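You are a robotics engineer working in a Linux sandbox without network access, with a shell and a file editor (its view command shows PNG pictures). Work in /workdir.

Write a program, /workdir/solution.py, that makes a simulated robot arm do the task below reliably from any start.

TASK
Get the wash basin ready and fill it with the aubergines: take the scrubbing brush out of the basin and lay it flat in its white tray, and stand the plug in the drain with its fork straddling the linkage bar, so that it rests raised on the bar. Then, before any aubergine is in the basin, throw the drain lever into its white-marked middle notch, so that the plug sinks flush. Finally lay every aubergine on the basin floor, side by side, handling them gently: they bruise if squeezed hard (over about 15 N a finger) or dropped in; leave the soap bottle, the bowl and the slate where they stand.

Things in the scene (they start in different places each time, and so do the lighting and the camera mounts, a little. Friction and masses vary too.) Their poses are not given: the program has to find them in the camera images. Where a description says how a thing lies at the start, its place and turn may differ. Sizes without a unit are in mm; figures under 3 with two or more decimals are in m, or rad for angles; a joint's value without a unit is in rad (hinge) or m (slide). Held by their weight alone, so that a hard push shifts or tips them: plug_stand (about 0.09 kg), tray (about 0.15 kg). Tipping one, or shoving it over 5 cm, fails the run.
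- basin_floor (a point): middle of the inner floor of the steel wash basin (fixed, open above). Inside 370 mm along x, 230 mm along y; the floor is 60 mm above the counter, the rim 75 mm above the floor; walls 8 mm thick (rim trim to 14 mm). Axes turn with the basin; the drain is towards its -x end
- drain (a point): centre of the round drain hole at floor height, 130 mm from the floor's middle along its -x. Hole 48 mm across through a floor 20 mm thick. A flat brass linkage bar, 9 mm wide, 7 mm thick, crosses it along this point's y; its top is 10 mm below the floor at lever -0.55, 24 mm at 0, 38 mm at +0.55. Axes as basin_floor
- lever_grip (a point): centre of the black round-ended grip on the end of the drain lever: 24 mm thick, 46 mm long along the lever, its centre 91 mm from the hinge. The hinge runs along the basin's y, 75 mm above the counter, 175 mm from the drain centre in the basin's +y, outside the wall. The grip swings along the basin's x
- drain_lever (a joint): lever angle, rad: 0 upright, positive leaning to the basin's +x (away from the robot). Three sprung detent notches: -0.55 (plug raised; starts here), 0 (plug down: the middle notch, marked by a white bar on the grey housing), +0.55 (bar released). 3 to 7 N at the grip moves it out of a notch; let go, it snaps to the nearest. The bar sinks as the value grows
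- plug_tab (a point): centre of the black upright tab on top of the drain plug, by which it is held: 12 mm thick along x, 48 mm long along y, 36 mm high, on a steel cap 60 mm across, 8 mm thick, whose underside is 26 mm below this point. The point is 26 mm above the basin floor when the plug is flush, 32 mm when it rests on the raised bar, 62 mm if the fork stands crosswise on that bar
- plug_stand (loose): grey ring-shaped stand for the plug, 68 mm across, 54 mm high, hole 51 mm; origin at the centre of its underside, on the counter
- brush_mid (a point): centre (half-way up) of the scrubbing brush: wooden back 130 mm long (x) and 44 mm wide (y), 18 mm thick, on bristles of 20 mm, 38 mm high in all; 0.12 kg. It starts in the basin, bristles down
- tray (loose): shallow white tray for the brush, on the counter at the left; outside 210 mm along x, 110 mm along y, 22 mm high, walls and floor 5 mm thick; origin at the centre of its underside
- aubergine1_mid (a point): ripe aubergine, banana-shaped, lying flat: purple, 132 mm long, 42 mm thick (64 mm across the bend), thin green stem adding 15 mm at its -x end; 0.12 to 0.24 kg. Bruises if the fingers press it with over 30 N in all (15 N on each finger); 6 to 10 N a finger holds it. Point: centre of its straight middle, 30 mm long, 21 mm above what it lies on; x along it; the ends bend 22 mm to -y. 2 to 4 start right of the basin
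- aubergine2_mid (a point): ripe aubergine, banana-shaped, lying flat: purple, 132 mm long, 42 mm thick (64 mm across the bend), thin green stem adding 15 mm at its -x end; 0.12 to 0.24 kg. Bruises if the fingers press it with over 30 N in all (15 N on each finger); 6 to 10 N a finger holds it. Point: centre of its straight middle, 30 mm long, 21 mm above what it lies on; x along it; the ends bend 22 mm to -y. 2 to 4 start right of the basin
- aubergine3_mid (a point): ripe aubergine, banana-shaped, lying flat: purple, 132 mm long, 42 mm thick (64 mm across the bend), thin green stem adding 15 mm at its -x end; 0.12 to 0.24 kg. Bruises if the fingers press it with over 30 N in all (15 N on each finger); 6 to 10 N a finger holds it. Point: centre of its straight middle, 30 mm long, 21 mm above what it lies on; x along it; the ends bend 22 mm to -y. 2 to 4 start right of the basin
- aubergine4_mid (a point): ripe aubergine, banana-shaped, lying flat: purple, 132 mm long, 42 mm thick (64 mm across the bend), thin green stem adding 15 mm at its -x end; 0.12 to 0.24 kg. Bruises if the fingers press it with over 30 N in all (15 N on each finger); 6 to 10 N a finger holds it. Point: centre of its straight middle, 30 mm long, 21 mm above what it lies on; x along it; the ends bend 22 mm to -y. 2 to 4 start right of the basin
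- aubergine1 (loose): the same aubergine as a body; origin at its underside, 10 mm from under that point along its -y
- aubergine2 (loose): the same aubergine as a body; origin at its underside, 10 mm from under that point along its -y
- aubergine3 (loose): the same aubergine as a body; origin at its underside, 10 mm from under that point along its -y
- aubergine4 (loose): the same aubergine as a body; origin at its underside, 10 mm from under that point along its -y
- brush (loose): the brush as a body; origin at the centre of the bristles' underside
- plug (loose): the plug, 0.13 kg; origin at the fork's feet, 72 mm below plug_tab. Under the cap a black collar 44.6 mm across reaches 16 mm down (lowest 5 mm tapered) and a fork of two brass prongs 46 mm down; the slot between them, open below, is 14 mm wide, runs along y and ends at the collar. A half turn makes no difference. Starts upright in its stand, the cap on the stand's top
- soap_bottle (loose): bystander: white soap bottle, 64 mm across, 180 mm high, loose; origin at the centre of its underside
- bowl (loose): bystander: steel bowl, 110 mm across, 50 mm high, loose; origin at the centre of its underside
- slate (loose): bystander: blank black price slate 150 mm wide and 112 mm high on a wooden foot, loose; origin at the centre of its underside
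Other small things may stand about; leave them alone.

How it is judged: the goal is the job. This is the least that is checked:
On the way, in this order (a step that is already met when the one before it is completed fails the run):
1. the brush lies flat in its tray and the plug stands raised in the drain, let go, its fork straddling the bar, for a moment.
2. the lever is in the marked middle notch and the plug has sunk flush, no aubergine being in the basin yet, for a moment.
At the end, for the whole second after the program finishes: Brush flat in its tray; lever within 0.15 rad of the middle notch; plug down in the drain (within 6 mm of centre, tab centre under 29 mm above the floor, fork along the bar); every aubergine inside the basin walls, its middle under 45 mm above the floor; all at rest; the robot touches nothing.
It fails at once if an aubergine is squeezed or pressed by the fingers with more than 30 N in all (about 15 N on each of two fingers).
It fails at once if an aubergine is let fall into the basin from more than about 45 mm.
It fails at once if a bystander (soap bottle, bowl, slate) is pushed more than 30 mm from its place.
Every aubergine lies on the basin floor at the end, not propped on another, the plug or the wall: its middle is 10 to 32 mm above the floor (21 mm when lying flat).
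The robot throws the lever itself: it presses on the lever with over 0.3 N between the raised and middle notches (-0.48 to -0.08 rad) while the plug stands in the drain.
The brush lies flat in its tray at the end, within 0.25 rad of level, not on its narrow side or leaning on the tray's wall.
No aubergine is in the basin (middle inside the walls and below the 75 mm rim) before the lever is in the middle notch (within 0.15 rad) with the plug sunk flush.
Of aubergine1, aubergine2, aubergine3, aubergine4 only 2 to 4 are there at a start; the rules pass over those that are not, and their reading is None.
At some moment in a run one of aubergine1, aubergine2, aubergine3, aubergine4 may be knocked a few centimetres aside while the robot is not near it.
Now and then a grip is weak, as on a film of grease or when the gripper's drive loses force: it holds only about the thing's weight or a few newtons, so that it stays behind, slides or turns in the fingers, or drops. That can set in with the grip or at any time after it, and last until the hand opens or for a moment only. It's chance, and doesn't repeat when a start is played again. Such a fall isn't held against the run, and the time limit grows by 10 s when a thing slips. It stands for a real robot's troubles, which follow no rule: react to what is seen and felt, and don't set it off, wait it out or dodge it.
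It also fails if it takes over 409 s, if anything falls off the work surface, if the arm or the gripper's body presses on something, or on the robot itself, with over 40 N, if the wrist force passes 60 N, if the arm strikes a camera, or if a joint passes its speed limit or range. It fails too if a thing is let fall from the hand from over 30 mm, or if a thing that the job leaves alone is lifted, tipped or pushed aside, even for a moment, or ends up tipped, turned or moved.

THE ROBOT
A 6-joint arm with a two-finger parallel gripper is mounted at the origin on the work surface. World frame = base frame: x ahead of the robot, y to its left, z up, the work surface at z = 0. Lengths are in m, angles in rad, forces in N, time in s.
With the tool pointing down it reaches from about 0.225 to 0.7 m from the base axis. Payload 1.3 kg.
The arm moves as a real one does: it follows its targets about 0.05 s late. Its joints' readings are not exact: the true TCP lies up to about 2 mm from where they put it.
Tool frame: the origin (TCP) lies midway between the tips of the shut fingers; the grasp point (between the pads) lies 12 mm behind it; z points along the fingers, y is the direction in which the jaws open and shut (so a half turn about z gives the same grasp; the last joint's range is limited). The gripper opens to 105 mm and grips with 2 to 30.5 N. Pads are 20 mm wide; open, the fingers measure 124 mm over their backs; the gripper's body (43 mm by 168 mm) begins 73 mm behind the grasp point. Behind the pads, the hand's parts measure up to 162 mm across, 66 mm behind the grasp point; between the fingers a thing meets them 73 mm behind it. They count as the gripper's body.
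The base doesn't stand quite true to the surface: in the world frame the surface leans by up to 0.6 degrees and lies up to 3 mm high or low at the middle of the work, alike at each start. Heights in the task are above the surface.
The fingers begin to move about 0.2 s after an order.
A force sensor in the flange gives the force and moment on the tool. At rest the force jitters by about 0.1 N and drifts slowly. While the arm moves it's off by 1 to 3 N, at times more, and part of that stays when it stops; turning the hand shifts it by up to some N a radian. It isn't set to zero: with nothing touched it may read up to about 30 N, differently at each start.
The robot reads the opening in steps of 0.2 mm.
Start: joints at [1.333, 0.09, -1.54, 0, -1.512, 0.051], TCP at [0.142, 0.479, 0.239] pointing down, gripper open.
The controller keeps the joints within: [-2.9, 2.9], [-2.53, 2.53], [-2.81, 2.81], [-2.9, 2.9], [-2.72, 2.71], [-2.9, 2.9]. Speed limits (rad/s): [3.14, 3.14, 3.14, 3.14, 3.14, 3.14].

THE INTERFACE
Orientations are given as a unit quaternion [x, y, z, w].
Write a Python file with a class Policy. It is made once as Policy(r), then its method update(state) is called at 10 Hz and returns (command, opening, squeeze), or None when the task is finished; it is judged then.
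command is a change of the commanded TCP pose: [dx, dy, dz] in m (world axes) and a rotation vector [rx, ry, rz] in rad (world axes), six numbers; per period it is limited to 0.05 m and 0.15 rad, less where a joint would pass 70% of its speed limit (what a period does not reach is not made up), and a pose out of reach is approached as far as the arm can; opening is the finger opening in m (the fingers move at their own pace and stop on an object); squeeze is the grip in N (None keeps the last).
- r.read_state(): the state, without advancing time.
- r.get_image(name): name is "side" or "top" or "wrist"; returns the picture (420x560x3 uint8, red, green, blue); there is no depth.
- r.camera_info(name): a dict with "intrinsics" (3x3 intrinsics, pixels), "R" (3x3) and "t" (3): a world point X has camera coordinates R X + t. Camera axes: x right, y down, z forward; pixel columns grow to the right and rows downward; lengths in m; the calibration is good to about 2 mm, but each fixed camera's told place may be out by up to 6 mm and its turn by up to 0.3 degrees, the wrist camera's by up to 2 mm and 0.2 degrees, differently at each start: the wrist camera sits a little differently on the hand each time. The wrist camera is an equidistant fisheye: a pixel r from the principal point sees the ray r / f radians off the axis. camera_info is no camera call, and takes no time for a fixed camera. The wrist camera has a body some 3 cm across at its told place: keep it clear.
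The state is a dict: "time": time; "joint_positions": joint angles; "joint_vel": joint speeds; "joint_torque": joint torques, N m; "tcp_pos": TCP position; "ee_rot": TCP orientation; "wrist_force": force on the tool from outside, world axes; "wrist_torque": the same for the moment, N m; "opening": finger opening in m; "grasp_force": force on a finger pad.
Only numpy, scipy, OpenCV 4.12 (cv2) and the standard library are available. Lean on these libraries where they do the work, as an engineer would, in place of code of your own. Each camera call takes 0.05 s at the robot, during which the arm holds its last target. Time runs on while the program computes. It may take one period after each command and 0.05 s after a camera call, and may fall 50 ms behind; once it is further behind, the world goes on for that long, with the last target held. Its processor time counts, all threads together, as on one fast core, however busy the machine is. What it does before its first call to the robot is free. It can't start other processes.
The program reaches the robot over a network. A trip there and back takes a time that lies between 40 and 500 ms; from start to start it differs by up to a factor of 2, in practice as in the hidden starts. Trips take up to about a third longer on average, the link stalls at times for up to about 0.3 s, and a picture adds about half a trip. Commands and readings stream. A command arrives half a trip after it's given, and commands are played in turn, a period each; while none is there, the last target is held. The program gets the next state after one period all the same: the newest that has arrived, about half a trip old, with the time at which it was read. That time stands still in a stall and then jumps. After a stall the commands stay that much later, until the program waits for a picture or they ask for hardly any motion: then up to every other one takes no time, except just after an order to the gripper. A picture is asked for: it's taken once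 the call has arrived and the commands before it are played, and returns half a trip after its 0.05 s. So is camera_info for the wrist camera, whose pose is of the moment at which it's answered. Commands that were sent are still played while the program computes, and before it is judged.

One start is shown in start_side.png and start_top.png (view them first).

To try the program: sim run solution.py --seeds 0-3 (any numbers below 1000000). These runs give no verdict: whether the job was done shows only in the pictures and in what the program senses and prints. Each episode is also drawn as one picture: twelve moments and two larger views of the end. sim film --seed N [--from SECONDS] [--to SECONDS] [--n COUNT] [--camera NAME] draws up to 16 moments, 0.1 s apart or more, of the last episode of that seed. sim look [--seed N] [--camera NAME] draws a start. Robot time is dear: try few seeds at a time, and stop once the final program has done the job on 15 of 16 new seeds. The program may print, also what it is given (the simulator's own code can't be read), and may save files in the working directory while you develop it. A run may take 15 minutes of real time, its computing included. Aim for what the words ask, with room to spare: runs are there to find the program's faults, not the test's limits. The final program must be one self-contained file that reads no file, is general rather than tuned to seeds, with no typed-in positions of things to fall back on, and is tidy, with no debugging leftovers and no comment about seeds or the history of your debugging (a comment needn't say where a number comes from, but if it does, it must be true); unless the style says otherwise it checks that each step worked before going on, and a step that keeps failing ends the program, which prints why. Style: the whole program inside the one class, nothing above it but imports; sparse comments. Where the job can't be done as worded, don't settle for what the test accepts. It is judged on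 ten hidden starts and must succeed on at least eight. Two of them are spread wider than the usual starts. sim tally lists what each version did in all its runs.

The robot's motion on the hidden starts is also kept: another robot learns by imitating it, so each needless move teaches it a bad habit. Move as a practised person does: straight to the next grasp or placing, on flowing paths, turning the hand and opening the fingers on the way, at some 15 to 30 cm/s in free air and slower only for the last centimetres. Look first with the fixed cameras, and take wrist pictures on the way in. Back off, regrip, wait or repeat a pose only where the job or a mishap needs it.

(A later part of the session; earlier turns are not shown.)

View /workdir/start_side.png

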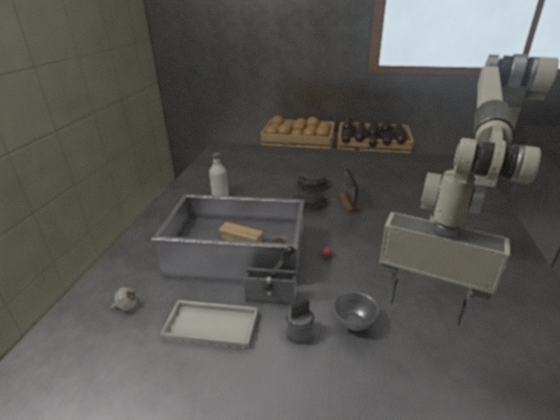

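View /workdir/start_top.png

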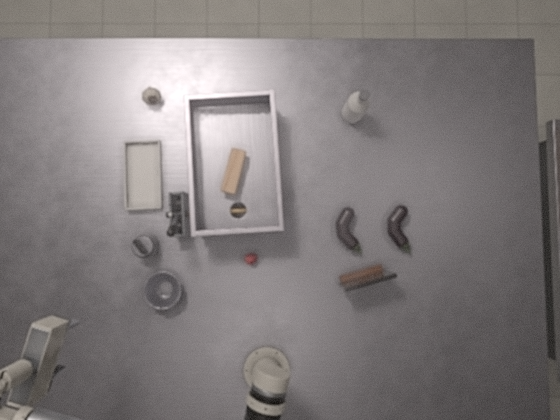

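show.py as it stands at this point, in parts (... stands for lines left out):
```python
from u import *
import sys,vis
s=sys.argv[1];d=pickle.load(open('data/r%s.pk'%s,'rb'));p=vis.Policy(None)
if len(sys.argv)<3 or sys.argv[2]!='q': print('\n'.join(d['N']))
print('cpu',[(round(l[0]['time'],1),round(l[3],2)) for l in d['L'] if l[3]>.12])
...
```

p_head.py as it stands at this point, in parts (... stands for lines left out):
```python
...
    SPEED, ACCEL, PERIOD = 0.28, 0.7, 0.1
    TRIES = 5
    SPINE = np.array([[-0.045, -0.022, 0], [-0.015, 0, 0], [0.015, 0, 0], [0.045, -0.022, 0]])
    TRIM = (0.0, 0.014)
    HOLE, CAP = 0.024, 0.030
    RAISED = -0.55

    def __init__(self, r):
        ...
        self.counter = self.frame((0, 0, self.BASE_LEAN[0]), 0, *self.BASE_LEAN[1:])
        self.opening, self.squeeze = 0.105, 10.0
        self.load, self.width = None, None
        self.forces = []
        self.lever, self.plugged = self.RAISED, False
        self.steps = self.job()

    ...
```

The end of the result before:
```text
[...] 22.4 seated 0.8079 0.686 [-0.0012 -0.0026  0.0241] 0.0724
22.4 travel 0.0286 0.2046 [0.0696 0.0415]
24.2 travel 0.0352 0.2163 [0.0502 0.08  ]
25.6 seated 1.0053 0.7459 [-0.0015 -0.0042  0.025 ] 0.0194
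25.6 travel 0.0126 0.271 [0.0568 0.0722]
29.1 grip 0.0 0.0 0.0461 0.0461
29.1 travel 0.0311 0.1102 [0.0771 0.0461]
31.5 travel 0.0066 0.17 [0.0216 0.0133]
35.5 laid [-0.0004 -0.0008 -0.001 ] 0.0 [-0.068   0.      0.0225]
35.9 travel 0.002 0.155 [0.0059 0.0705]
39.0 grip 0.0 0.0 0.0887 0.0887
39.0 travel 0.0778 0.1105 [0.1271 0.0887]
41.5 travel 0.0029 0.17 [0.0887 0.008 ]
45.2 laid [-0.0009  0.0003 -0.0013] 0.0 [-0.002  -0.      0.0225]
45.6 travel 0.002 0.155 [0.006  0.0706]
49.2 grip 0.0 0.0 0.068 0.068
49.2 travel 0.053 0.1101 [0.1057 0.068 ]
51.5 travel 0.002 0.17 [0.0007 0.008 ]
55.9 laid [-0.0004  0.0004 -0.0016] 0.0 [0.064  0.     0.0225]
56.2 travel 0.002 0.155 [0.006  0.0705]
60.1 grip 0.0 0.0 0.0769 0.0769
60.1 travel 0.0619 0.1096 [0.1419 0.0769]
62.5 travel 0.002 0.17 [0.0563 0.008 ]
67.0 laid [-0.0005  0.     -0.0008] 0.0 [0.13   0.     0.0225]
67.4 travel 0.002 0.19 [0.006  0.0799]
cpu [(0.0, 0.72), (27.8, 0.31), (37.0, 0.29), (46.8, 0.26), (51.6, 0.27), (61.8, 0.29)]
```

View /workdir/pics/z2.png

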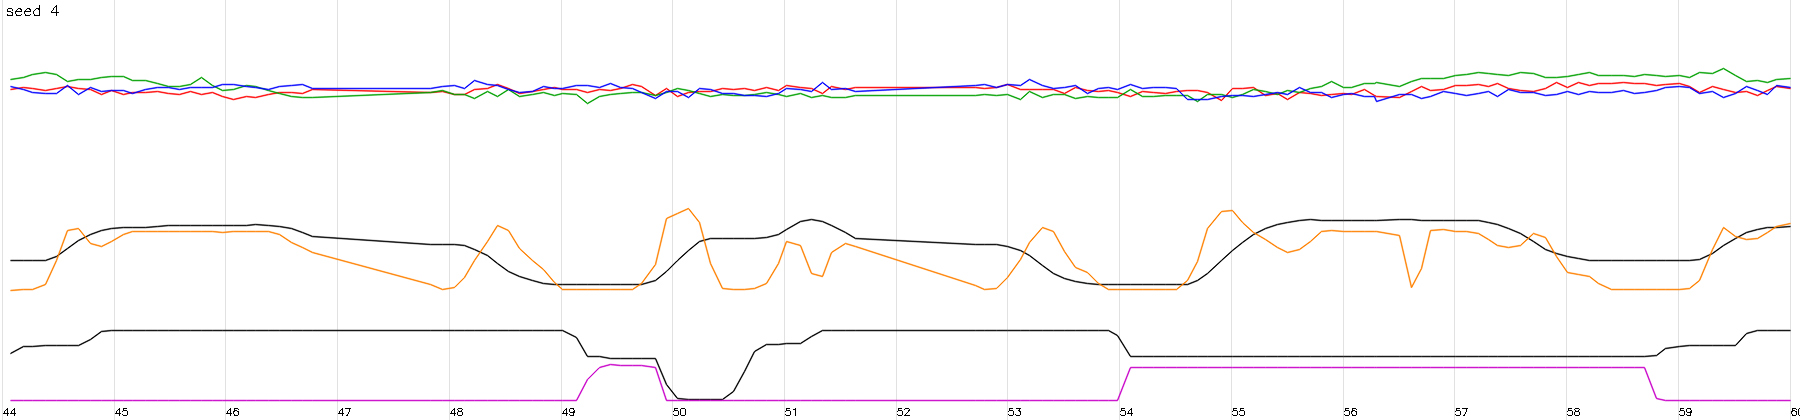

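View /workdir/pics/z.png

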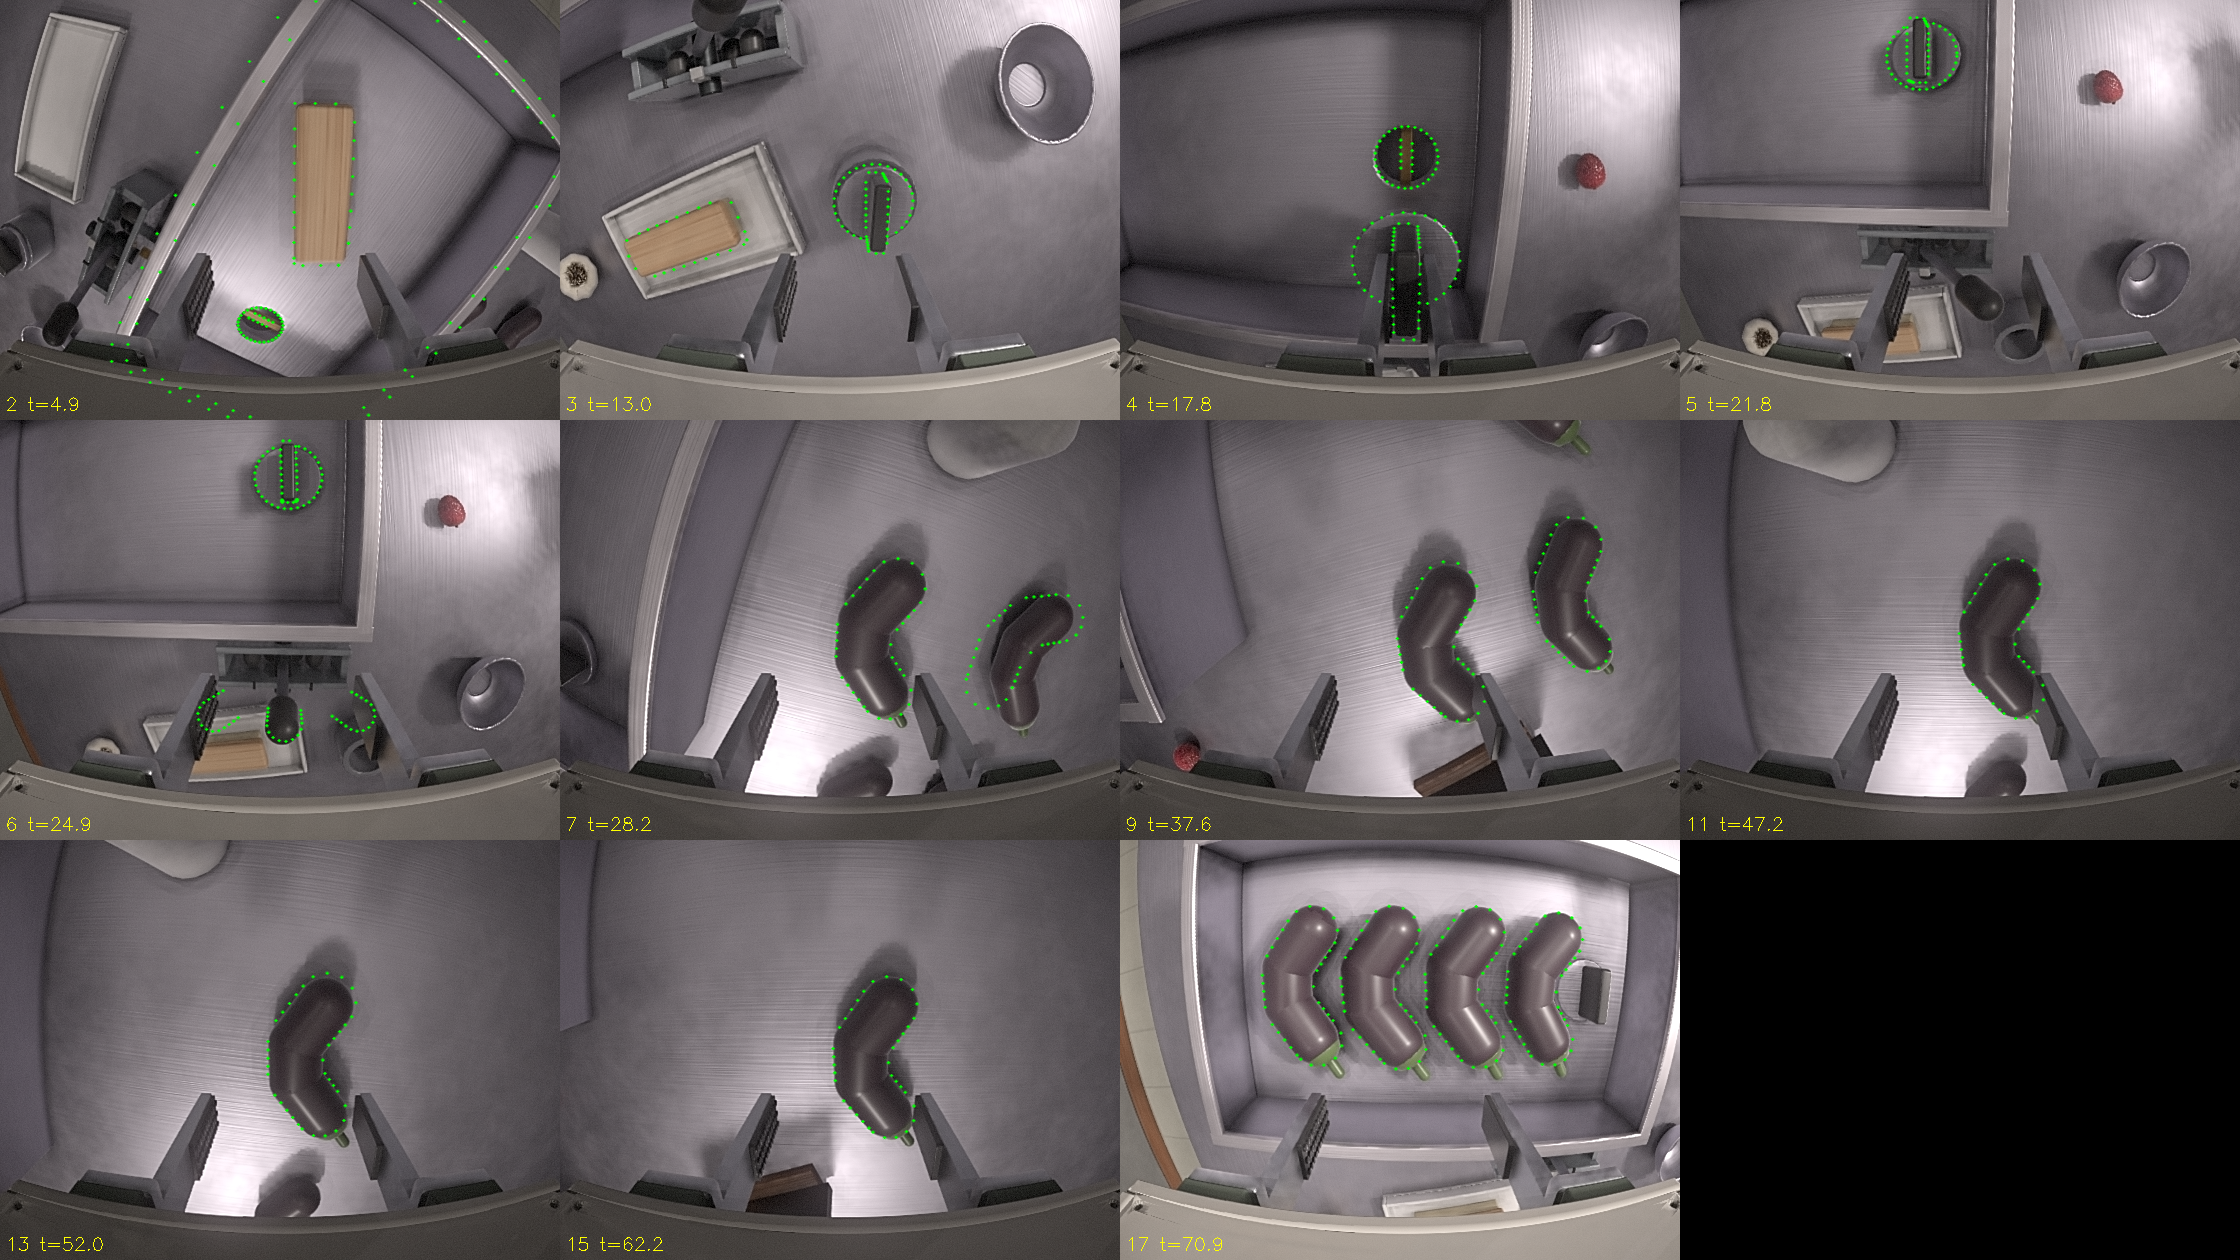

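```bash
cd /workdir; cat > zoom.py <<'E'
from u import *
import sys,vis
p=vis.Policy(None);out=[]
for s in sys.argv[2:]:
    d=pickle.load(open('data/r%s.pk'%s,'rb'));c=0
    for k,n,T,R,q in d['F']:
        v=d['V'][k]
        if n.split('_')[0] in sys.argv[1] and v['fisheye'] and c<5:
            c+=1;h=100 if 'aub' in n else 70
            o=np.clip(p.project(v,R[:3,3])-h,0,(560-2*h,420-2*h)).astype(int)
            im=up(v['img'][o[1]:o[1]+2*h,o[0]:o[0]+2*h],200/h);im=(255*(im/255)**.7).astype('u1')
            draw(p,v,im,lambda e:getattr(p,n)(e)[::2],R,200/h,o=o);cv2.putText(im,'%s %.2f'%(s,q),(5,15),0,.5,(255,0,0));out.append(im)
    while len(out)%5: out.append(out[0]*0)
save('z',grid(out,5))
E
python3 zoom.py aubergine 1 4;cp pics/z.png pics/z2.png; python3 zoom.py plug,drain 0 1 2 4
```

View /workdir/pics/z2.png

View /workdir/pics/z.png

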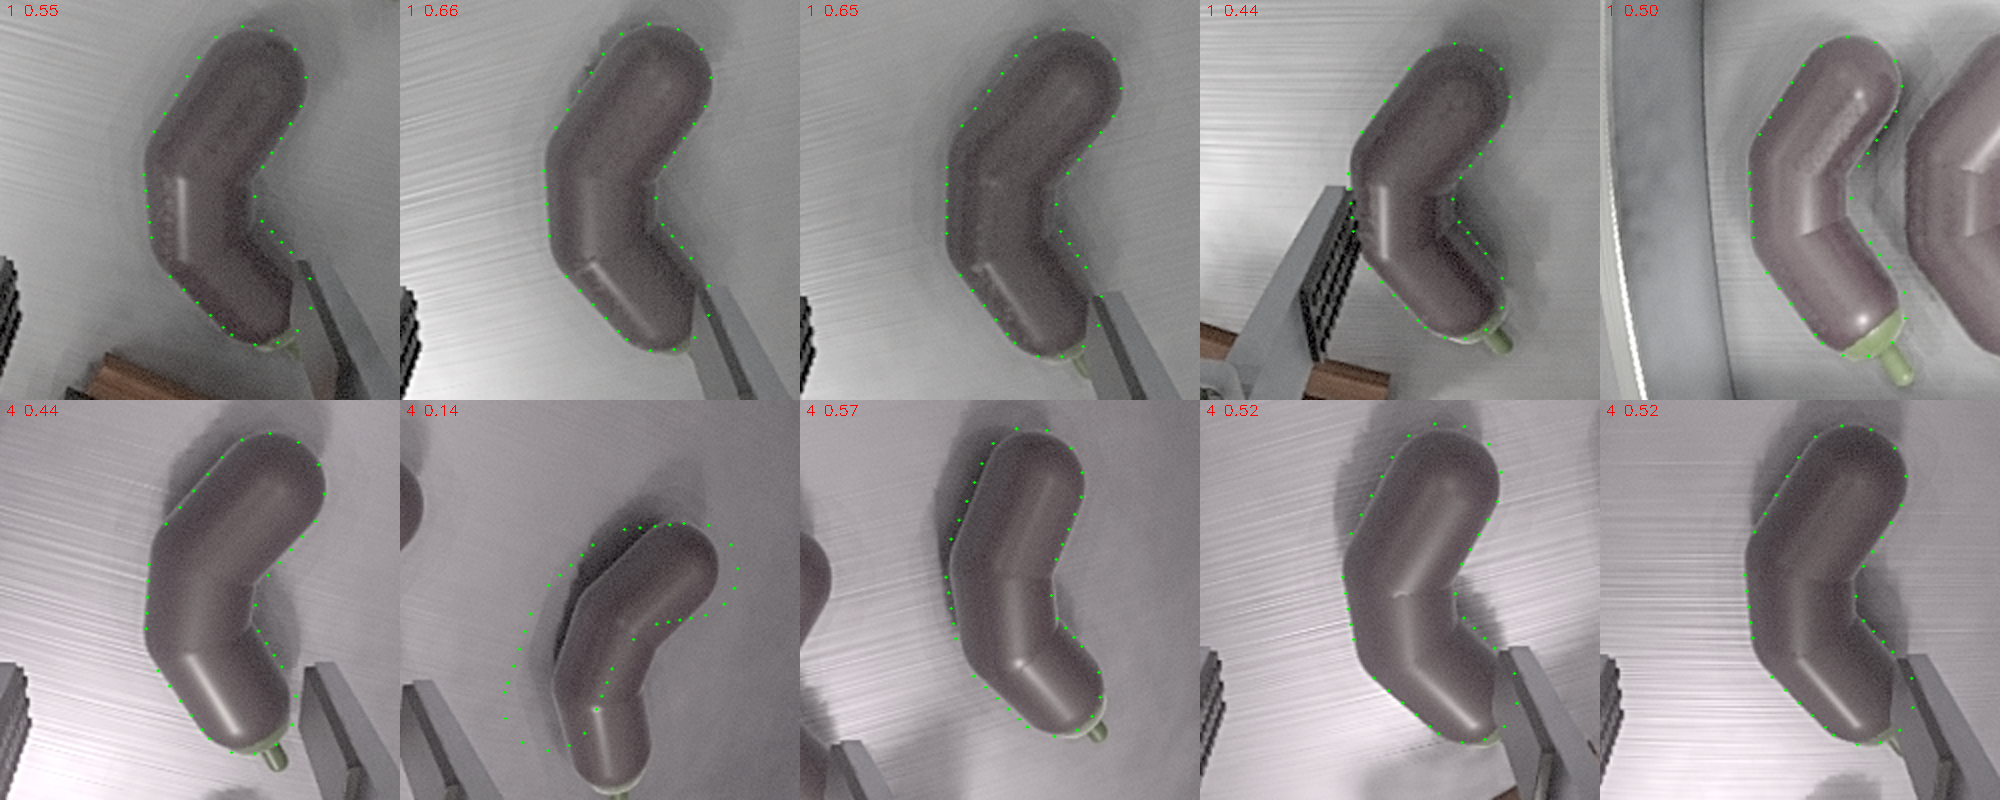

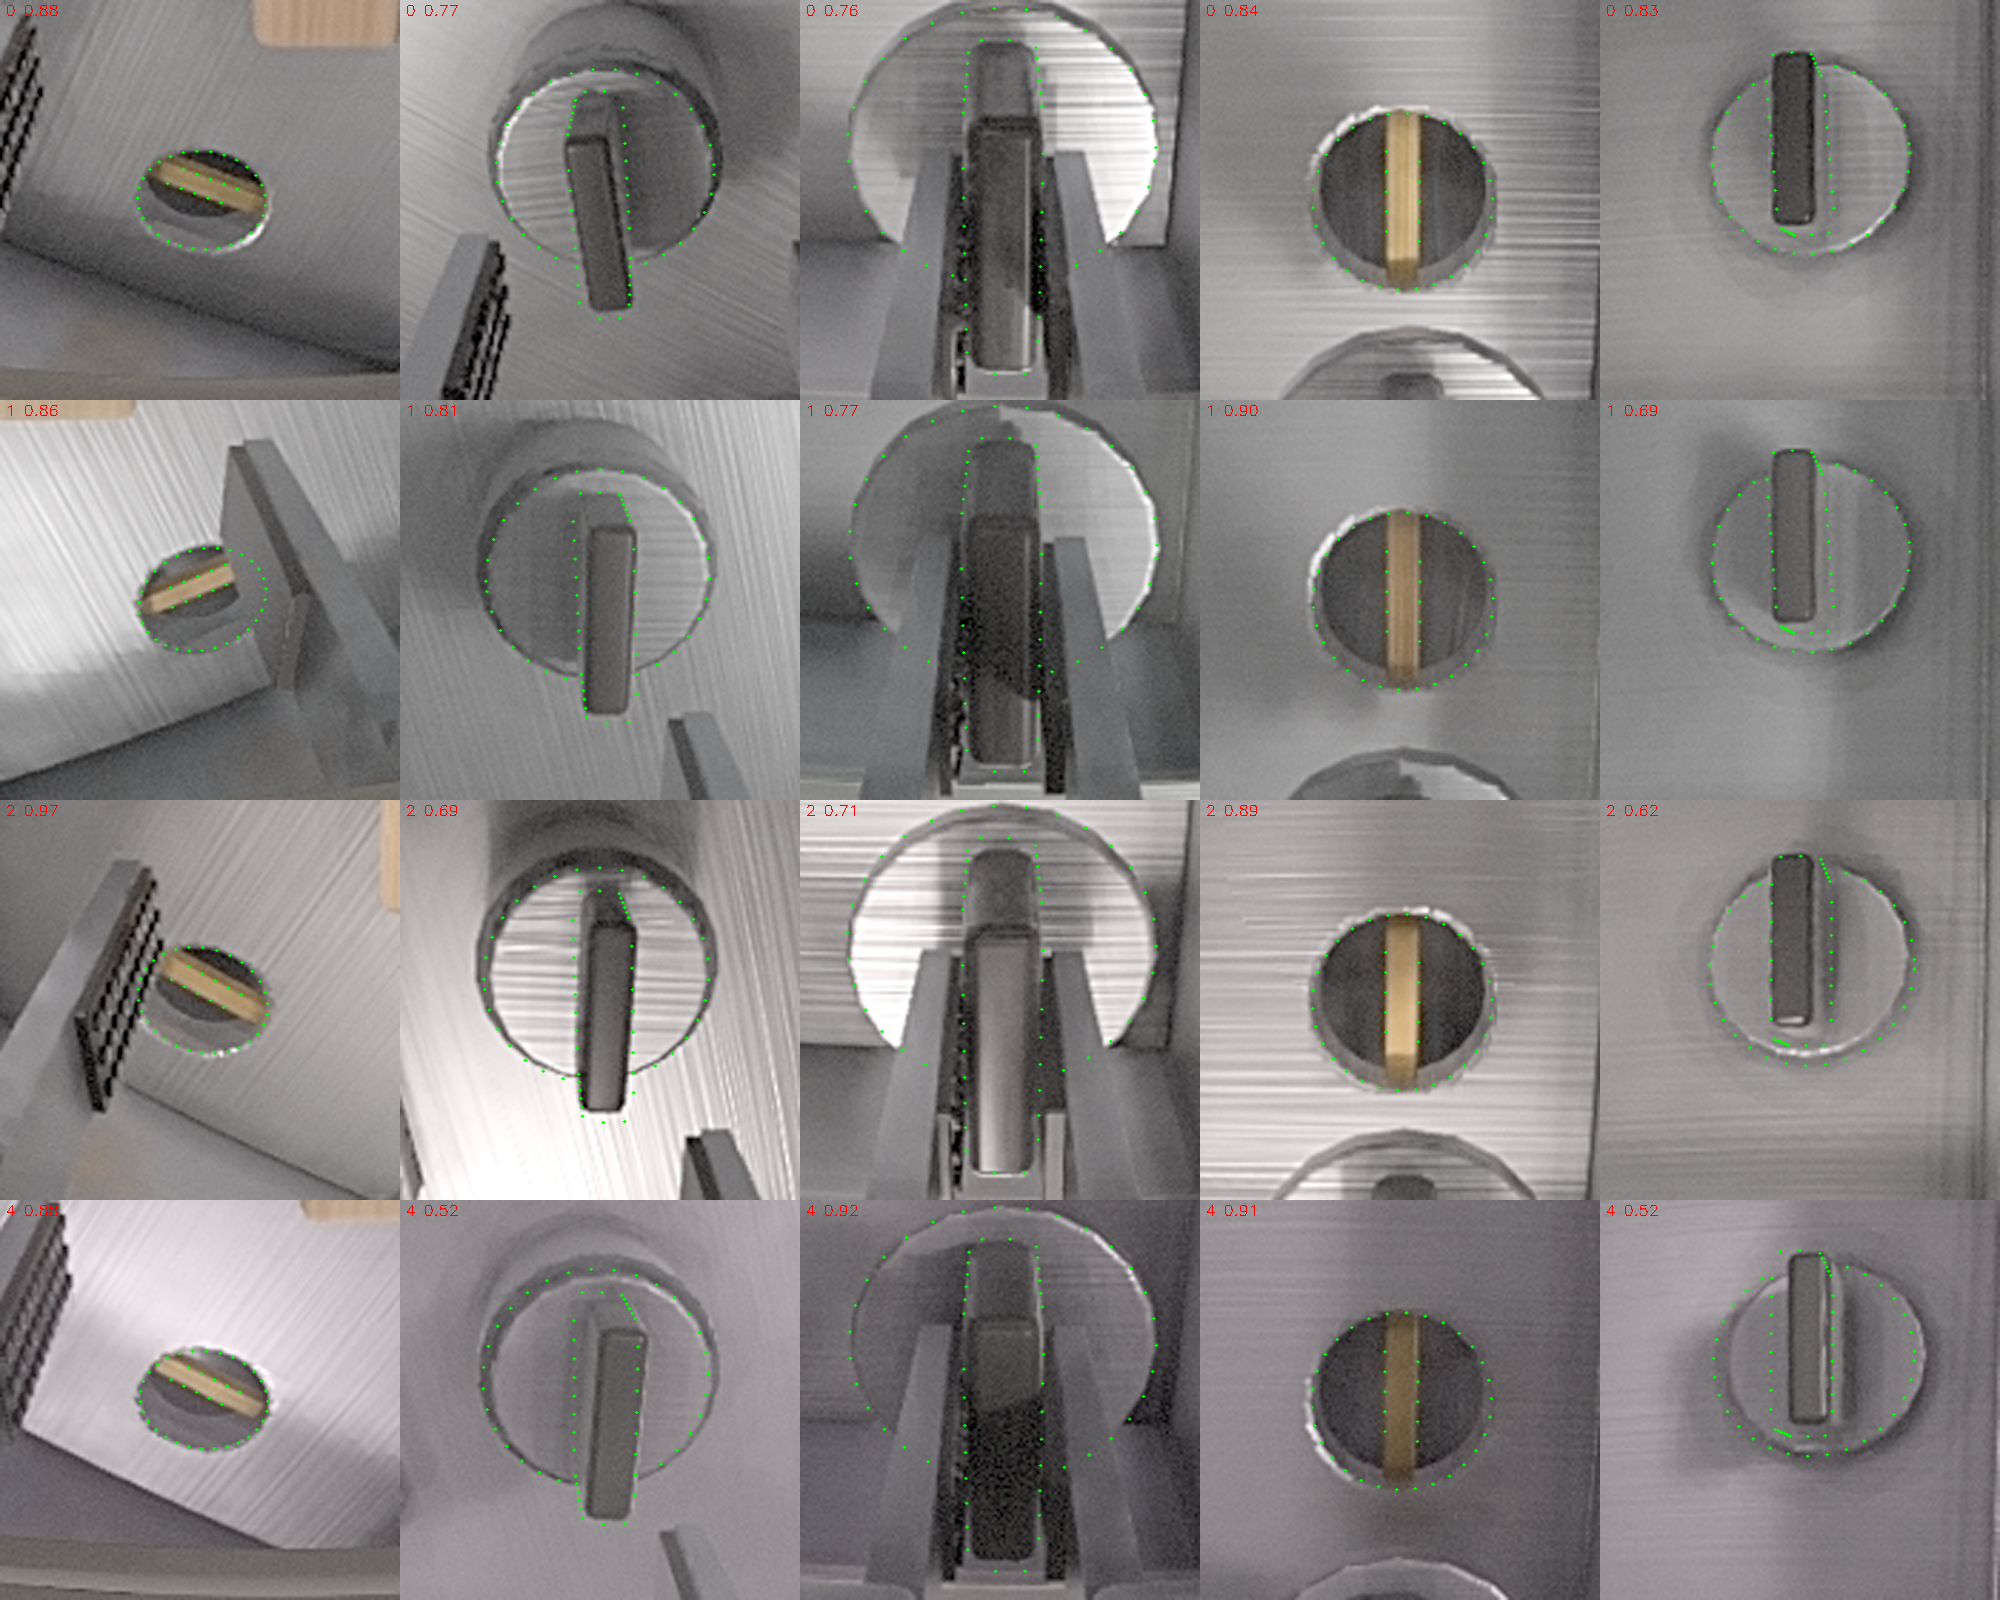

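```bash
cd /workdir; python3 - <<'E'
from ed import *
f='p_vision.py';t='p_task.py'
rep('p_head.py','HOLE, CAP = 0.024, 0.030\n','')
rep('p_head.py','    TRIM = (0.0, 0.014)\n    ','')
rep('p_head.py','self.forces = []','self.forces, self.lift = [], 0.0')
rep('p_head.py','self.lever, self.plugged = self.RAISED, False','self.lever, self.aligned = self.RAISED, False')
rep(f,'for w in self.TRIM])','for w in (0, 0.014)])')
rep(f,'self.HOLE','0.024')
setfn(f,'plug_outline','''
    # The plug's frame is at the centre of its tab.

    def tab_outline(self, eye):
        return self.box_outline((0, 0, 0), (0.006, 0.024, 0.018), eye, 6)

    def tab_top_outline(self, eye):
        return np.vstack([self.line((s * 0.0055, -s * 0.022, 0.0175), (s * 0.0055, s * 0.022, 0.0175), 12) for s in (-1, 1)]
                         + [self.line((s * 0.004, s * 0.0235, 0.0175), (-s * 0.004, s * 0.0235, 0.0175), 6) for s in (-1, 1)])

    def cap_outline(self, eye):
        cap = self.arc(0.0295, -0.0185, 48)
        rays = cap[:, None, :3] + self.unit(eye - cap[:, None, :3]) * np.linspace(0, 0.06, 16)[:, None]
        return cap[~(np.abs(rays) < (0.008, 0.026, 0.02)).all(2).any(1)]

    def plug_outline(self, eye):
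        return np.vstack([self.tab_top_outline(eye), self.cap_outline(eye)])
''')
rep(f,'rows[:, :3] += 0.021 * self.unit','rows[:, :3] += 0.02 * self.unit')
setfn(f,'lever_outline','''
    def lever_outline(self, eye):
        """The grip's sides and free end, about its centre, z along the lever."""
        ray = self.unit(eye)
        side = self.unit(np.cross(ray, (0, 0, 1)))
        u = np.linspace(0.1, np.pi - 0.1, 12)[:, None]
        rows = np.vstack([self.line((0, 0, -0.011), (0, 0, 0.011), 6), self.line((0, 0, 0.011), (0, 0, -0.011), 6),
                          np.c_[np.tile((0, 0, 0.011), (12, 1)), np.cos(u) * np.cross(side, ray) + np.sin(u) * side]])
        rows[:, :3] -= 0.0115 * self.unit(np.cross(ray, rows[:, 3:]))
        return rows
''')
setfn(f,'find_basin','''
    def find_basin(self, view):
        rim = self.find_frame(view, self.frame((0.55, 0, 0.135)), (0.2, 0.25), (0.384, 0.244), 0.012,
                              np.arange(-0.45, 0.46, 0.025), 0.004, 0.7)
        return self.fit(view, self.basin_outline, rim @ self.frame((0, 0, -0.075)), (0.005, 0.005, 0, 0, 0, 0.02), (3, 2, 2))

    def find_drain(self, view):
        """The drain by its rim and its brass bar, or None."""
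        T = self.drain()
        P = self.grid(T, (0.018, 0.018), 0.001)
        bar = self.line((0, -0.018, -0.01), (0, 0.018, -0.01), 6)[:, :3]
        brass = [self.shade(view, "wood", T, P, bar + (x, 0, 0)).mean(-1) for x in (0, -0.009, 0.009)]
        score = self.edge_map(view, self.drain_outline, T, P) + np.tanh((brass[0] - np.maximum(*brass[1:])) / 0.3)
        T[:3, 3] = P.reshape(-1, 3)[score.argmax()]
        T, quality = self.fit(view, self.drain_outline, T, (0.002, 0.002, 0, 0, 0, 0), (3, 2))
        self.note("drain", score.max(), quality, self.local(self.drain(), T[:3, 3]))
        return T if score.max() > 0.8 and quality > 0.55 else None
''')
rep(f,'return best[1], best[0] / 4','return best[1]')
rep(f,'''        rim, _ = self.find_frame(view, self.basin @ self.frame((0, 0.35, -0.038)), (0.2, 0.17), (0.205, 0.105),
                                 0.006''','''        rim = self.find_frame(view, self.basin @ self.frame((0, 0.35, -0.038)), (0.2, 0.17), (0.205, 0.105),
                              0.006''')
rep(f,'''    def edge_map(''','''    def shade(self, view, channel, T, P, points):
        """A channel's values at a thing's points, for each of its places P."""
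        return self.sample(view[channel], self.project(view, P[..., None, :] + points @ T[:3, :3].T))

    def dark_map(self, view, outline, T, P):
        """How much darker it is just inside a convex outline than just outside, for each place P."""
        eye = self.local(T, view["cam"][:3, 3])
        points, tangents = np.hsplit(outline(eye), 2)
        out = self.unit(np.cross(eye - points, tangents))
        out *= np.sign((out * (points - points.mean(0))).sum(1, keepdims=True)) * (0.0015 if view["fisheye"] else 0.004)
        outer, inner = (self.shade(view, "grey", T, P, points + d) for d in (out, -out))
        return np.tanh((outer - inner) / 0.3).mean(-1)

    def edge_map(''')
setfn(f,'match_tab','''
    def match_tab(self, view, T, turns, reach, step):
        """For each turn, the best score and pose of the plug's tab near T."""
        P, scores, poses = self.grid(T, reach, step), [], []
        cap = 0.5 * self.edge_map(view, self.cap_outline, T, P) if view["fisheye"] else 0
        for turn in turns:
            F = T @ self.frame(yaw=turn)
            score = cap + self.dark_map(view, self.tab_top_outline if view["fisheye"] else self.tab_outline, F, P)
            F[:3, 3] = P.reshape(-1, 3)[score.argmax()]
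            scores.append(score.max())
            poses.append(F)
        return np.array(scores), poses
''')
rep(f,'''            if all(self.apart(F, G) for G in found) and tint > 0.01 and np.median(d[body]) > 0.1:
                self.note("cand", scores[k, i, j], tint, np.median(d[body]), F[:3, 3])
                found.append(F)
            scores[:, self.spine_distance(self.local(F, P[n:-n, n:-n])) < 0.036] = 0''','''            distance = self.spine_distance(self.local(F, P))
            if tint > 0.01 and np.percentile(d[body], 35) > 0.1:
                self.note("cand", scores[k, i, j], tint, np.median(d[body]), F[:3, 3])
                found.append(F)
                purple[distance < 0.024] = dark[distance < 0.024] = 0
            scores[:, distance[n:-n, n:-n] < 0.03] = 0''')
rep(f,'for _ in range(8):','for _ in range(10):')
setfn(f,'find_all_aubergines','''
    def find_aubergines(self, view, basin=True, counter=None):
        """Aubergines in the basin, and on the counter in the area `counter`: (centre, half size)."""
        found = []
        for T in self.match_aubergines(view, self.basin @ self.frame((0, 0, 0.021)), (0.17, 0.1)) if basin else []:
            found += [T] * self.in_basin(T)
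        for T in self.match_aubergines(view, self.frame((*counter[0], 0.021)), counter[1]) if counter else []:
            found += [T] * (not self.in_basin(T))
        fits = [self.fit(view, self.aubergine_outline, T, (0.005, 0.005, 0, 0, 0, 0.2), (8, 4, 2) if view["fisheye"] else (3, 2, 2),
                         (("purple", 3), ("grey", -0.3)), -1) for T in found]
        for T, quality in fits: self.note("aub", T[:3, 3], self.heading(T), quality)
        return [T for T, quality in fits if quality > 0.35 * view["fisheye"]]
''')
rep(f,'def find_aubergines(self, view, T, half, step','def match_aubergines(self, view, T, half, step')
setfn(f,'find_brush','''
    def find_brush(self, view, near, half):
        for z in (0.06, 0.0):
            for T, length, width in self.find_wood(view, self.frame((*near[:2, 3], z + 0.037), self.heading(near)), half):
                if self.in_basin(T) == (z > 0) and 0.11 < length < 0.18 and width > 0.015:
                    slack = max(0, length - 0.135) / 2
                    fits = [self.fit(view, self.brush_outline, self.on_ground(T @ self.frame((x, 0, 0)), 0),
                                     (0.005, 0.005, 0, 0, 0, 0.05), mix=(("wood", 1),)) for x in {-slack, 0, slack}]
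                    T, quality = max(fits, key=lambda f: f[1])
                    self.note("brush", T[:3, 3], length, width, quality)
                    return T
        return None
''')
rep(t,'''        return (np.abs(self.local(self.basin, T[:3, 3])[:2]) < (0.185, 0.115)).all()''','''        return bool((np.abs(self.local(self.basin, T[:3, 3])[:2]) < (0.185, 0.115)).all())''')
rep(t,'        self.aligned = False\n','')
rep(t,'self.fruit = self.find_all_aubergines(top)','self.fruit = self.find_aubergines(top, False, self.right_side())')
setfn(t,'align','''
    def right_side(self):
        return (0.5, self.basin[1, 3] - 0.4), (0.3, 0.29)

    def align(self, seen, expected):
        """Take the top camera's error, as the wrist camera shows it on one thing, out of all it found."""
        shift = seen[:3, 3] - expected[:3, 3]
        self.note("align", shift)
        for T in (self.fixed["top"][1], self.basin, self.tray, self.plug, self.stand, self.bottle,
                  *self.other_plugs, *self.slates, *self.fruit):
            T[:2, 3] += shift[:2]
        self.aligned = True
''')
rep(t,'''        if not self.aligned:
            self.align(view)
''','')
rep(t,'''        self.brush = brush = self.turned(brush, 0)
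''','''        if not self.aligned:
            self.align(brush, self.brush)
        self.brush = brush = self.turned(brush, 0)
''')
rep(t,'''        self.load = self.balls(grip, self.brush_balls())
''','''        self.load, self.lift = self.balls(grip, self.brush_balls()), 0.03
''')
rep(t,'self.scene(), lift=0.03, drop=0.03, creep=0.05','self.scene(), drop=0.03, creep=0.05')
rep(t,'''            yield from self.let_go(0.075)
''','')
rep(t,'''        view = yield from self.look(self.plug_hover(), 0.05, lift=0.04)
        brush = self.find_brush(view, self.tray, (0.13, 0.08))
        if brush is None or not self.in_tray(brush):
''','''        view = yield from self.look(self.plug_hover(), 0.05)
        if not self.shows_brush(view, self.brush):
''')
rep(t,'''    def in_tray(''','''    def shows_brush(self, view, T):
        """Whether the wooden back fills its expected place, as far as that is in view."""
        P = self.grid(T @ self.frame((0, 0, 0.038)), (0.055, 0.012), 0.004)
        seen = self.visible(view, P)
        wood = self.sample(view["wood"], self.project(view, P))
        self.note("shows", seen.mean(), np.percentile(wood[seen], [5, 50]) if seen.any() else 0)
        return seen.mean() > 0.3 and np.percentile(wood[seen], 10) > max(0.12, 0.75 * np.median(wood[seen]))

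    def in_tray(''')
rep(t,'''        self.load = self.balls(grip, self.plug_balls())
''','''        self.load, self.lift = self.balls(grip, self.plug_balls()), 0.055
''')
rep(t,'@ grip, scene, lift=0.055)','@ grip, scene)')
rep(t,'''            drain, quality = self.fit(view, self.drain_outline, self.drain(), (0.003, 0.003, 0, 0, 0, 0), (7, 3, 2))
            self.note("drain", self.local(self.drain(), drain[:3, 3]), quality)
            if quality > 0.5:
                self.basin = drain @ self.frame((0.13, 0, 0))
''','''            drain = self.find_drain(view)
            if drain is not None:
                self.align(drain, self.drain())
''')
rep(t,'''            self.plug = self.lost_at @ np.linalg.inv(grip)
            yield from self.let_go(0.04)
''','''            self.plug = self.lost_at @ np.linalg.inv(grip)
''')
rep(t,'''self.over_drain(-0.035, 0.125, 0.145), 0.058, lift=0.03)''','''self.over_drain(-0.02, 0.125, 0.155), 0.06)''')
rep(t,'''        self.plugged = True
''','')
setfn(t,'measure_grip','''
    def measure_grip(self, view, grip):
        """The hand's pose on the plug it holds, which may have slid or swung between the pads."""
        expected, best = self.hand @ np.linalg.inv(grip), (-np.inf, None)
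        y, z = np.meshgrid(np.arange(-0.008, 0.0081, 0.001), np.arange(-0.022, 0.0061, 0.001))
        for swing in (0, 0.08, -0.08, 0.16, -0.16):
            T = expected @ self.frame(roll=swing)
            P = self.apply(T, np.dstack([0 * y, y, z]))
            score = sum(self.edge_map(view, self.plug_outline, T, P + x * T[:3, 0]) for x in (-0.001, 0, 0.001)) / 3
            score -= 4 * np.hypot(y, z) + 0.4 * abs(swing)
            if score.max() > best[0]:
                T[:3, 3] = P.reshape(-1, 3)[score.argmax()]
                best = (score.max(), T)
        plug, quality = self.fit(view, self.plug_outline, best[1], (0.002, 0.002, 0.002, 0.02, 0, 0), (4, 3, 2))
        self.note("held", best[0], self.local(expected, best[1][:3, 3]), self.local(expected, plug[:3, 3]), Rotation.from_matrix(expected[:3, :3].T @ plug[:3, :3]).as_rotvec(), quality)
        return np.linalg.inv(plug) @ self.hand if quality > 0.4 else grip
''')
setfn(t,'plug_height','''
    def plug_height(self, view):
        """Height of the tab above the floor, or None if the plug isn't seated along the bar."""
        guess = self.drain() @ self.frame((0, 0, 0.029))
        scores, poses = self.match_tab(view, guess, (-0.2, -0.1, 0, 0.1, 0.2), (0.005, 0.005), 0.001)
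        plug, quality = self.fit(view, self.tab_top_outline, poses[scores.argmax()], (0.004, 0.004, 0.03, 0, 0, 0.08), (3, 2, 2), sign=1)
        place = self.local(self.drain(), plug[:3, 3])
        self.note("seated", scores.max(), quality, place, self.heading(plug) - self.heading(guess))
        if scores.max() > 0.5 and quality > 0.5 and np.hypot(*place[:2]) < 0.007 and place[2] < 0.045:
            return place[2]
        return None
''')
setfn(t,'throw_lever','''
    def throw_lever(self):
        if self.lever:
            side, start = -np.sign(self.lever), self.lever

            def straddle(angle, lead):
                """The hand astride the grip's end, rising as the grip rolls on the pad that pushes it."""
                x, _, z = self.local(self.drain(), self.apply(self.lever_frame(angle), (0, 0, 0.011)))
                return self.over_drain(x + side * lead, 0.175, z - 0.014 + 0.012 * abs(angle - start))

            stroke = [straddle(a, 0.018) for a in np.linspace(start, -0.04 * side, 5)]
            yield from self.travel(straddle(start, 0.007), self.scene(lever=False), drop=0.025, opening=0.06)
            yield from self.follow(self.path([self.pose] + stroke, [0] + [0.005] * 4 + [0]), speed=0.1)
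            self.lever, self.lift = 0.0, 0.005
        view = yield from self.look(self.over_drain(-0.02, 0.125, 0.155), 0.07, lever=False)
        if self.lever_score(view, 0) < 0.35:
            view = yield from self.look(self.over_drain(0, 0.19, 0.155), 0.1)
            self.lever = max((self.RAISED, 0.0, -self.RAISED), key=lambda a: self.lever_score(view, a))
            raise self.Mishap("the lever was not seen in the middle notch")
        height = self.plug_height(view)
        if height is None:
            raise self.Mishap("the plug has not sunk flush")
''')
setfn(t,'find_lever','''
    def lever_score(self, view, angle):
        T = self.lever_frame(angle)
        P = self.grid(self.frame(T[:3, 3]), (0.005, 0.005), 0.001)
        self.note("lever", angle, self.dark_map(view, self.lever_outline, T, P).max(), self.edge_map(view, self.lever_outline, T, P).max())
        return self.dark_map(view, self.lever_outline, T, P).max()
''')
setfn(t,'refresh_fruit','''
    def refresh_fruit(self, found, trust=0.0):
        """New sightings replace the aubergines remembered nearest to them, unless within `trust` of one."""
        fresh = [next((G for G in self.fruit if self.offset(T, G) < trust), T) for T in found]
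        self.count = max(self.count, len(fresh))
        old = [T for T in self.fruit if all(self.offset(T, G) > 0.03 for G in fresh)]
        moved = [T for T in fresh if all(self.offset(T, G) > 0.03 for G in self.fruit)]
        old.sort(key=lambda T: -min([self.offset(T, G) for G in moved], default=0))
        self.fruit = (fresh + old)[:self.count]

    def offset(self, F, G):
        """The mean distance between two aubergines' spines."""
        a, b = self.apply(F, self.SPINE)[:, :2], self.apply(G, self.SPINE)[:, :2]
        return min(np.linalg.norm(a - c, axis=1).mean() for c in (b, b[::-1]))
''')
setfn(f,'apart','')
setfn(t,'lay_aubergine','''
    def search_fruit(self):
        top = yield from self.overview()
        self.fruit = self.find_aubergines(top, True, ((0.5, -0.1), (0.32, 0.55)))

    def lay_aubergine(self):
        """Lay one aubergine; True once all are seen to lie in the basin."""
        target = self.next_fruit(self.pose)
        if target is None:
            middle = np.mean([self.local(self.basin, T[:3, 3])[0] for T in self.fruit] or 0)
            view = yield from self.look(self.basin @ self.frame((middle, 0.05, 0.13), -np.pi / 2), 0.08)
            self.fruit = self.find_aubergines(view)
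            if len(self.fruit) < self.count:
                yield from self.search_fruit()
            if len(self.fruit) < self.count:
                raise self.Mishap("an aubergine is missing")
            return self.next_fruit(self.pose) is None
        inside = self.in_basin(target)
        view = yield from self.look(self.above(self.turned(target, -0.4), 0.11 + 0.07 * inside, 0.01), 0.07)
        seen = self.find_aubergines(view, inside, (target[:2, 3], (0.11, 0.13)))
        self.refresh_fruit(seen)
        waiting = [T for T in seen if not self.is_laid(T)]
        if not waiting:
            if any(T is target for T in self.fruit):
                yield from self.search_fruit()
                raise self.Mishap("the aubergine is not where it was expected")
            return False
        fruit = min(waiting, key=lambda T: self.offset(T, target))
        scene = self.scene(fruit=[T for T in self.fruit if T is not fruit])
        flip = self.heading(self.turned(fruit, -0.4)) - self.heading(fruit)
        grips = [self.frame((0, 0, 0.001 + 0.015 * abs(r)), flip, p, r) @ self.frame((0, 0, -0.012))
                 for p, r in self.tilts(0.3, 0.24)]
        grip, opening = self.choose_grip(fruit, grips, (0.07, 0.056), scene)
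        top = yield from self.pick(fruit @ grip, opening, scene, 9, (0.036, 0.056), self.count > 1 and any(map(self.is_laid, self.fruit)))
        if top and not self.in_basin(fruit):
            last = sum(not self.is_laid(T) for T in self.fruit) == 1
            found = self.find_aubergines(top, True, self.right_side() if last else None)
            self.refresh_fruit([fruit] + [T for T in found if self.offset(T, fruit) > 0.04], 0.007)
        others = [T for T in self.fruit if T is not fruit]
        scene = self.scene(fruit=others)
        self.load, self.lift = self.balls(grip, self.aubergine_balls()), 0.025
        slot = self.find_slot(grip, scene)
        try:
            yield from self.travel(slot @ grip, scene, drop=0.04, creep=0.05, touch=True)
        except self.Mishap:
            self.fruit = others + [self.on_ground(self.lost_at @ np.linalg.inv(grip), 0.021)]
            raise
        self.note("laid", self.hand[:3, 3] - (slot @ grip)[:3, 3], self.touched, self.local(self.basin, slot[:3, 3]))
        yield from self.let_go(0.054)
        self.fruit = others + [self.on_ground(slot, 0.021)]
        return False
''')
rep(t,'def find_slot(self, grip, load, scene)','def find_slot(self, grip, scene)')
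rep(t,'0.054, scene, load)','0.054, scene, self.load)')
rep(t,'''    def pick(self, pose, opening, scene, squeeze, widths):
''','''    def pick(self, pose, opening, scene, squeeze, widths, glance=False):
        """Grasp; with `glance`, return a top picture taken while the fingers close."""
''')
rep(t,'''        if self.touched:
            raise self.Mishap("the fingers met something on the way in")
        self.opening, before = 0.0, 1.0
        for _ in range(30):
            yield np.zeros(6)
            width, force = self.state["opening"], self.state["grasp_force"]
            if width < widths[0] or (force > 1 and abs(width - before) < 0.0007 and width < opening - 0.002):
                break
            before = width
''','''        if self.touched:
            self.lift = 0.02
            raise self.Mishap("the fingers met something on the way in")
        self.opening, before = 0.0, 1.0
        yield from self.hold(1)
        top = self.look_from("top") if glance else None
        for _ in range(30):
            yield from self.hold(1)
            width, force = self.state["opening"], self.state["grasp_force"]
            if width < widths[0] or force > 0.7 * squeeze or (abs(width - before) < 0.0005 and width < opening - 0.004):
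                break
            before = width
''')
rep(t,'''        self.width = width
''','''        self.width = width
        return top
''')
rep(t,'''            self.lost_at, self.width = self.hand, None
''','''            self.lost_at, self.load, self.width = self.hand, None, None
''')
rep(t,'self.opening, self.load, self.width = opening, None, None','self.opening, self.load, self.width, self.lift = opening, None, None, 0.035')
rep(t,'''    def look(self, pose, opening, lift=0.0, **omit):
        yield from self.travel(pose, self.scene(**omit), lift=lift, opening=opening)''','''    def look(self, pose, opening, **omit):
        yield from self.travel(pose, self.scene(**omit), opening=opening)''')
rep(t,'bearing), self.scene(), lift=0.03)','bearing), self.scene())')
rep(t,'def travel(self, goal, scene, lift=0.0, drop','def travel(self, goal, scene, drop')
rep(t,'''rising `lift` and ending `drop` straight."""
''','''rising `lift` and ending `drop` straight."""
        lift, self.lift = self.lift, 0.0
''')
rep(t,'z0 + lift + 0.03 * (lift > 0)','z0 + lift + min(0.03, 3 * lift)')
rep(t,'(1, 1, 1, 0.25, 0.25, 0.22)','(1, 1, 1, 0.25, 0.25, 0.2)')
E
./run.sh; cat > t3.py <<'E'
from u import *
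import vis,sys,time
class P(vis.Policy):
    def note(s,*a): print('   ',*[x if isinstance(x,str) else np.round(np.array(x,float),4) for x in a])
for s in sys.argv[1:]:
    d=pickle.load(open('data/r%s.pk'%s,'rb'));p=P(None);p.mount=d['mount'];p.basin=d['basin'];p.tray=d['tray'];print(s);V=[]
    for v in d['V']:
        w=p.make_view(v['img'],v['K'],v['cam'],v['fisheye']);w['H']=v['hand']
        if v['fisheye']: w['hand']=p.hand_mask(v['K'],v['opening']);V.append(w)
        elif not V and 'top' not in locals(): top=w
    p.brush=p.find_brush(top,p.basin,(.185,.115));del top;p.find_brush(V[0],p.brush,(.2,.2))
    p.shows_brush(V[1],p.tray@p.frame((0,0,.005)))
    p.plug=[f[3] for f in d['F'] if f[1]=='plug_outline'][0];p.sight_plug(V[1])
    p.hand=V[2]['H'];t=time.time();p.measure_grip(V[2],p.frame((0,0,-.006),-np.pi/2));p.find_drain(V[2]);print(time.time()-t)
    if len(V)>4:
        p.plug_height(V[3]);p.plug_height(V[4]);p.lever_score(V[3],0);p.lever_score(V[4],0)
E
python3 t3.py 0 1 2 3 4
```

```text
0
    brush [0.5829 0.0668 0.06  ] 0.1342 0.0519 0.8333
    brush [0.5785 0.0727 0.06  ] 0.128 0.044 0.9167
    shows 0.6897 [0.4094 0.4337]
    plug 1.2799 0.8846 [ 0.0012  0.0006 -0.    ]
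    held 0.7476 [ 0.    -0.002  0.001] [-0.001  -0.0022  0.0009] [ 0.0019 -0.      0.    ] 0.7021
    drain 1.881 0.85 [ 0. -0.  0.]
0.05022454261779785
    seated 1.4317 0.5833 [ 0.0019 -0.0049  0.0126] 0.009
    seated 1.3646 0.5 [0.0002 0.0008 0.0248] 0.0085
    lever 0.0 0.3584 0.6117
    lever 0.0 0.9239 0.97
1
    brush [0.5942 0.0942 0.06  ] 0.1344 0.0501 0.6458
    brush [0.5972 0.0936 0.06  ] 0.1268 0.0434 0.8333
    shows 0.9951 [0.0845 0.4331]
    plug 1.223 0.9367 [-0.0002 -0.0011 -0.    ]
    held 0.6543 [-0.    -0.001  0.001] [ 0.0011 -0.0008  0.0009] [-0.0035 -0.      0.    ] 0.875
    drain 1.8364 0.925 [ 0. -0.  0.]
0.04501509666442871
    seated 1.3205 0.6111 [-0.001  -0.0048  0.0134] -0.0002
    seated 1.1692 0.4444 [0.0002 0.0008 0.0255] 0.019
    lever 0.0 0.1352 0.5739
    lever 0.0 0.9137 0.9789
2
    brush [0.5882 0.01   0.06  ] 0.137 0.0518 0.75
    brush [0.5853 0.0167 0.06  ] 0.126 0.042 0.7708
    shows 1.0 [0.3641 0.3984]
    plug 1.3718 0.8101 [-0.0005 -0.0017 -0.    ]
    held 0.7493 [ 0.     0.003 -0.002] [-0.0005  0.0029 -0.0025] [-0.005 -0.     0.   ] 0.9333
    drain 1.9226 0.8875 [0. 0. 0.]
0.050748348236083984
    seated 1.3451 0.6944 [-0.0033 -0.0027  0.0152] 0.0157
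    seated 1.3288 0.4444 [-0.0049 -0.0023  0.0071] -0.0163
    lever 0.0 0.2237 0.7231
    lever 0.0 0.8284 0.9431
3
    brush [0.638  0.0097 0.06  ] 0.1345 0.0501 0.7292
    brush [0.6403 0.0146 0.06  ] 0.126 0.042 0.9762
    shows 1.0 [0.2621 0.3068]
    plug 1.2447 0.8481 [-0.0004  0.0004 -0.    ]
    held 0.7557 [0.    0.    0.001] [0.     0.0001 0.0014] [-0.0056 -0.     -0.    ] 0.9318
    drain 1.9325 0.9375 [ 0.0147 -0.0009  0.    ]
0.059021949768066406
4
    brush [0.6814 0.0395 0.06  ] 0.1344 0.0496 0.625
    brush [0.6861 0.0404 0.06  ] 0.124 0.042 0.6667
    shows 1.0 [0.3688 0.3863]
    plug 1.0595 0.8846 [-0.0013  0.0006 -0.    ]
    held 0.6938 [ 0.     0.003 -0.004] [-0.0007  0.0031 -0.0046] [ 0.0029  0.     -0.    ] 0.8636
    drain 1.8241 0.9 [-0. -0. -0.]
0.056014060974121094
    seated 1.1171 0.6667 [-0.0004 -0.0051  0.0088] 0.0052
    seated 0.9115 0.6389 [-0.0012 -0.0045  0.0013] 0.0097
    lever 0.0 0.1987 0.5439
    lever 0.0 0.9834 0.9847
```

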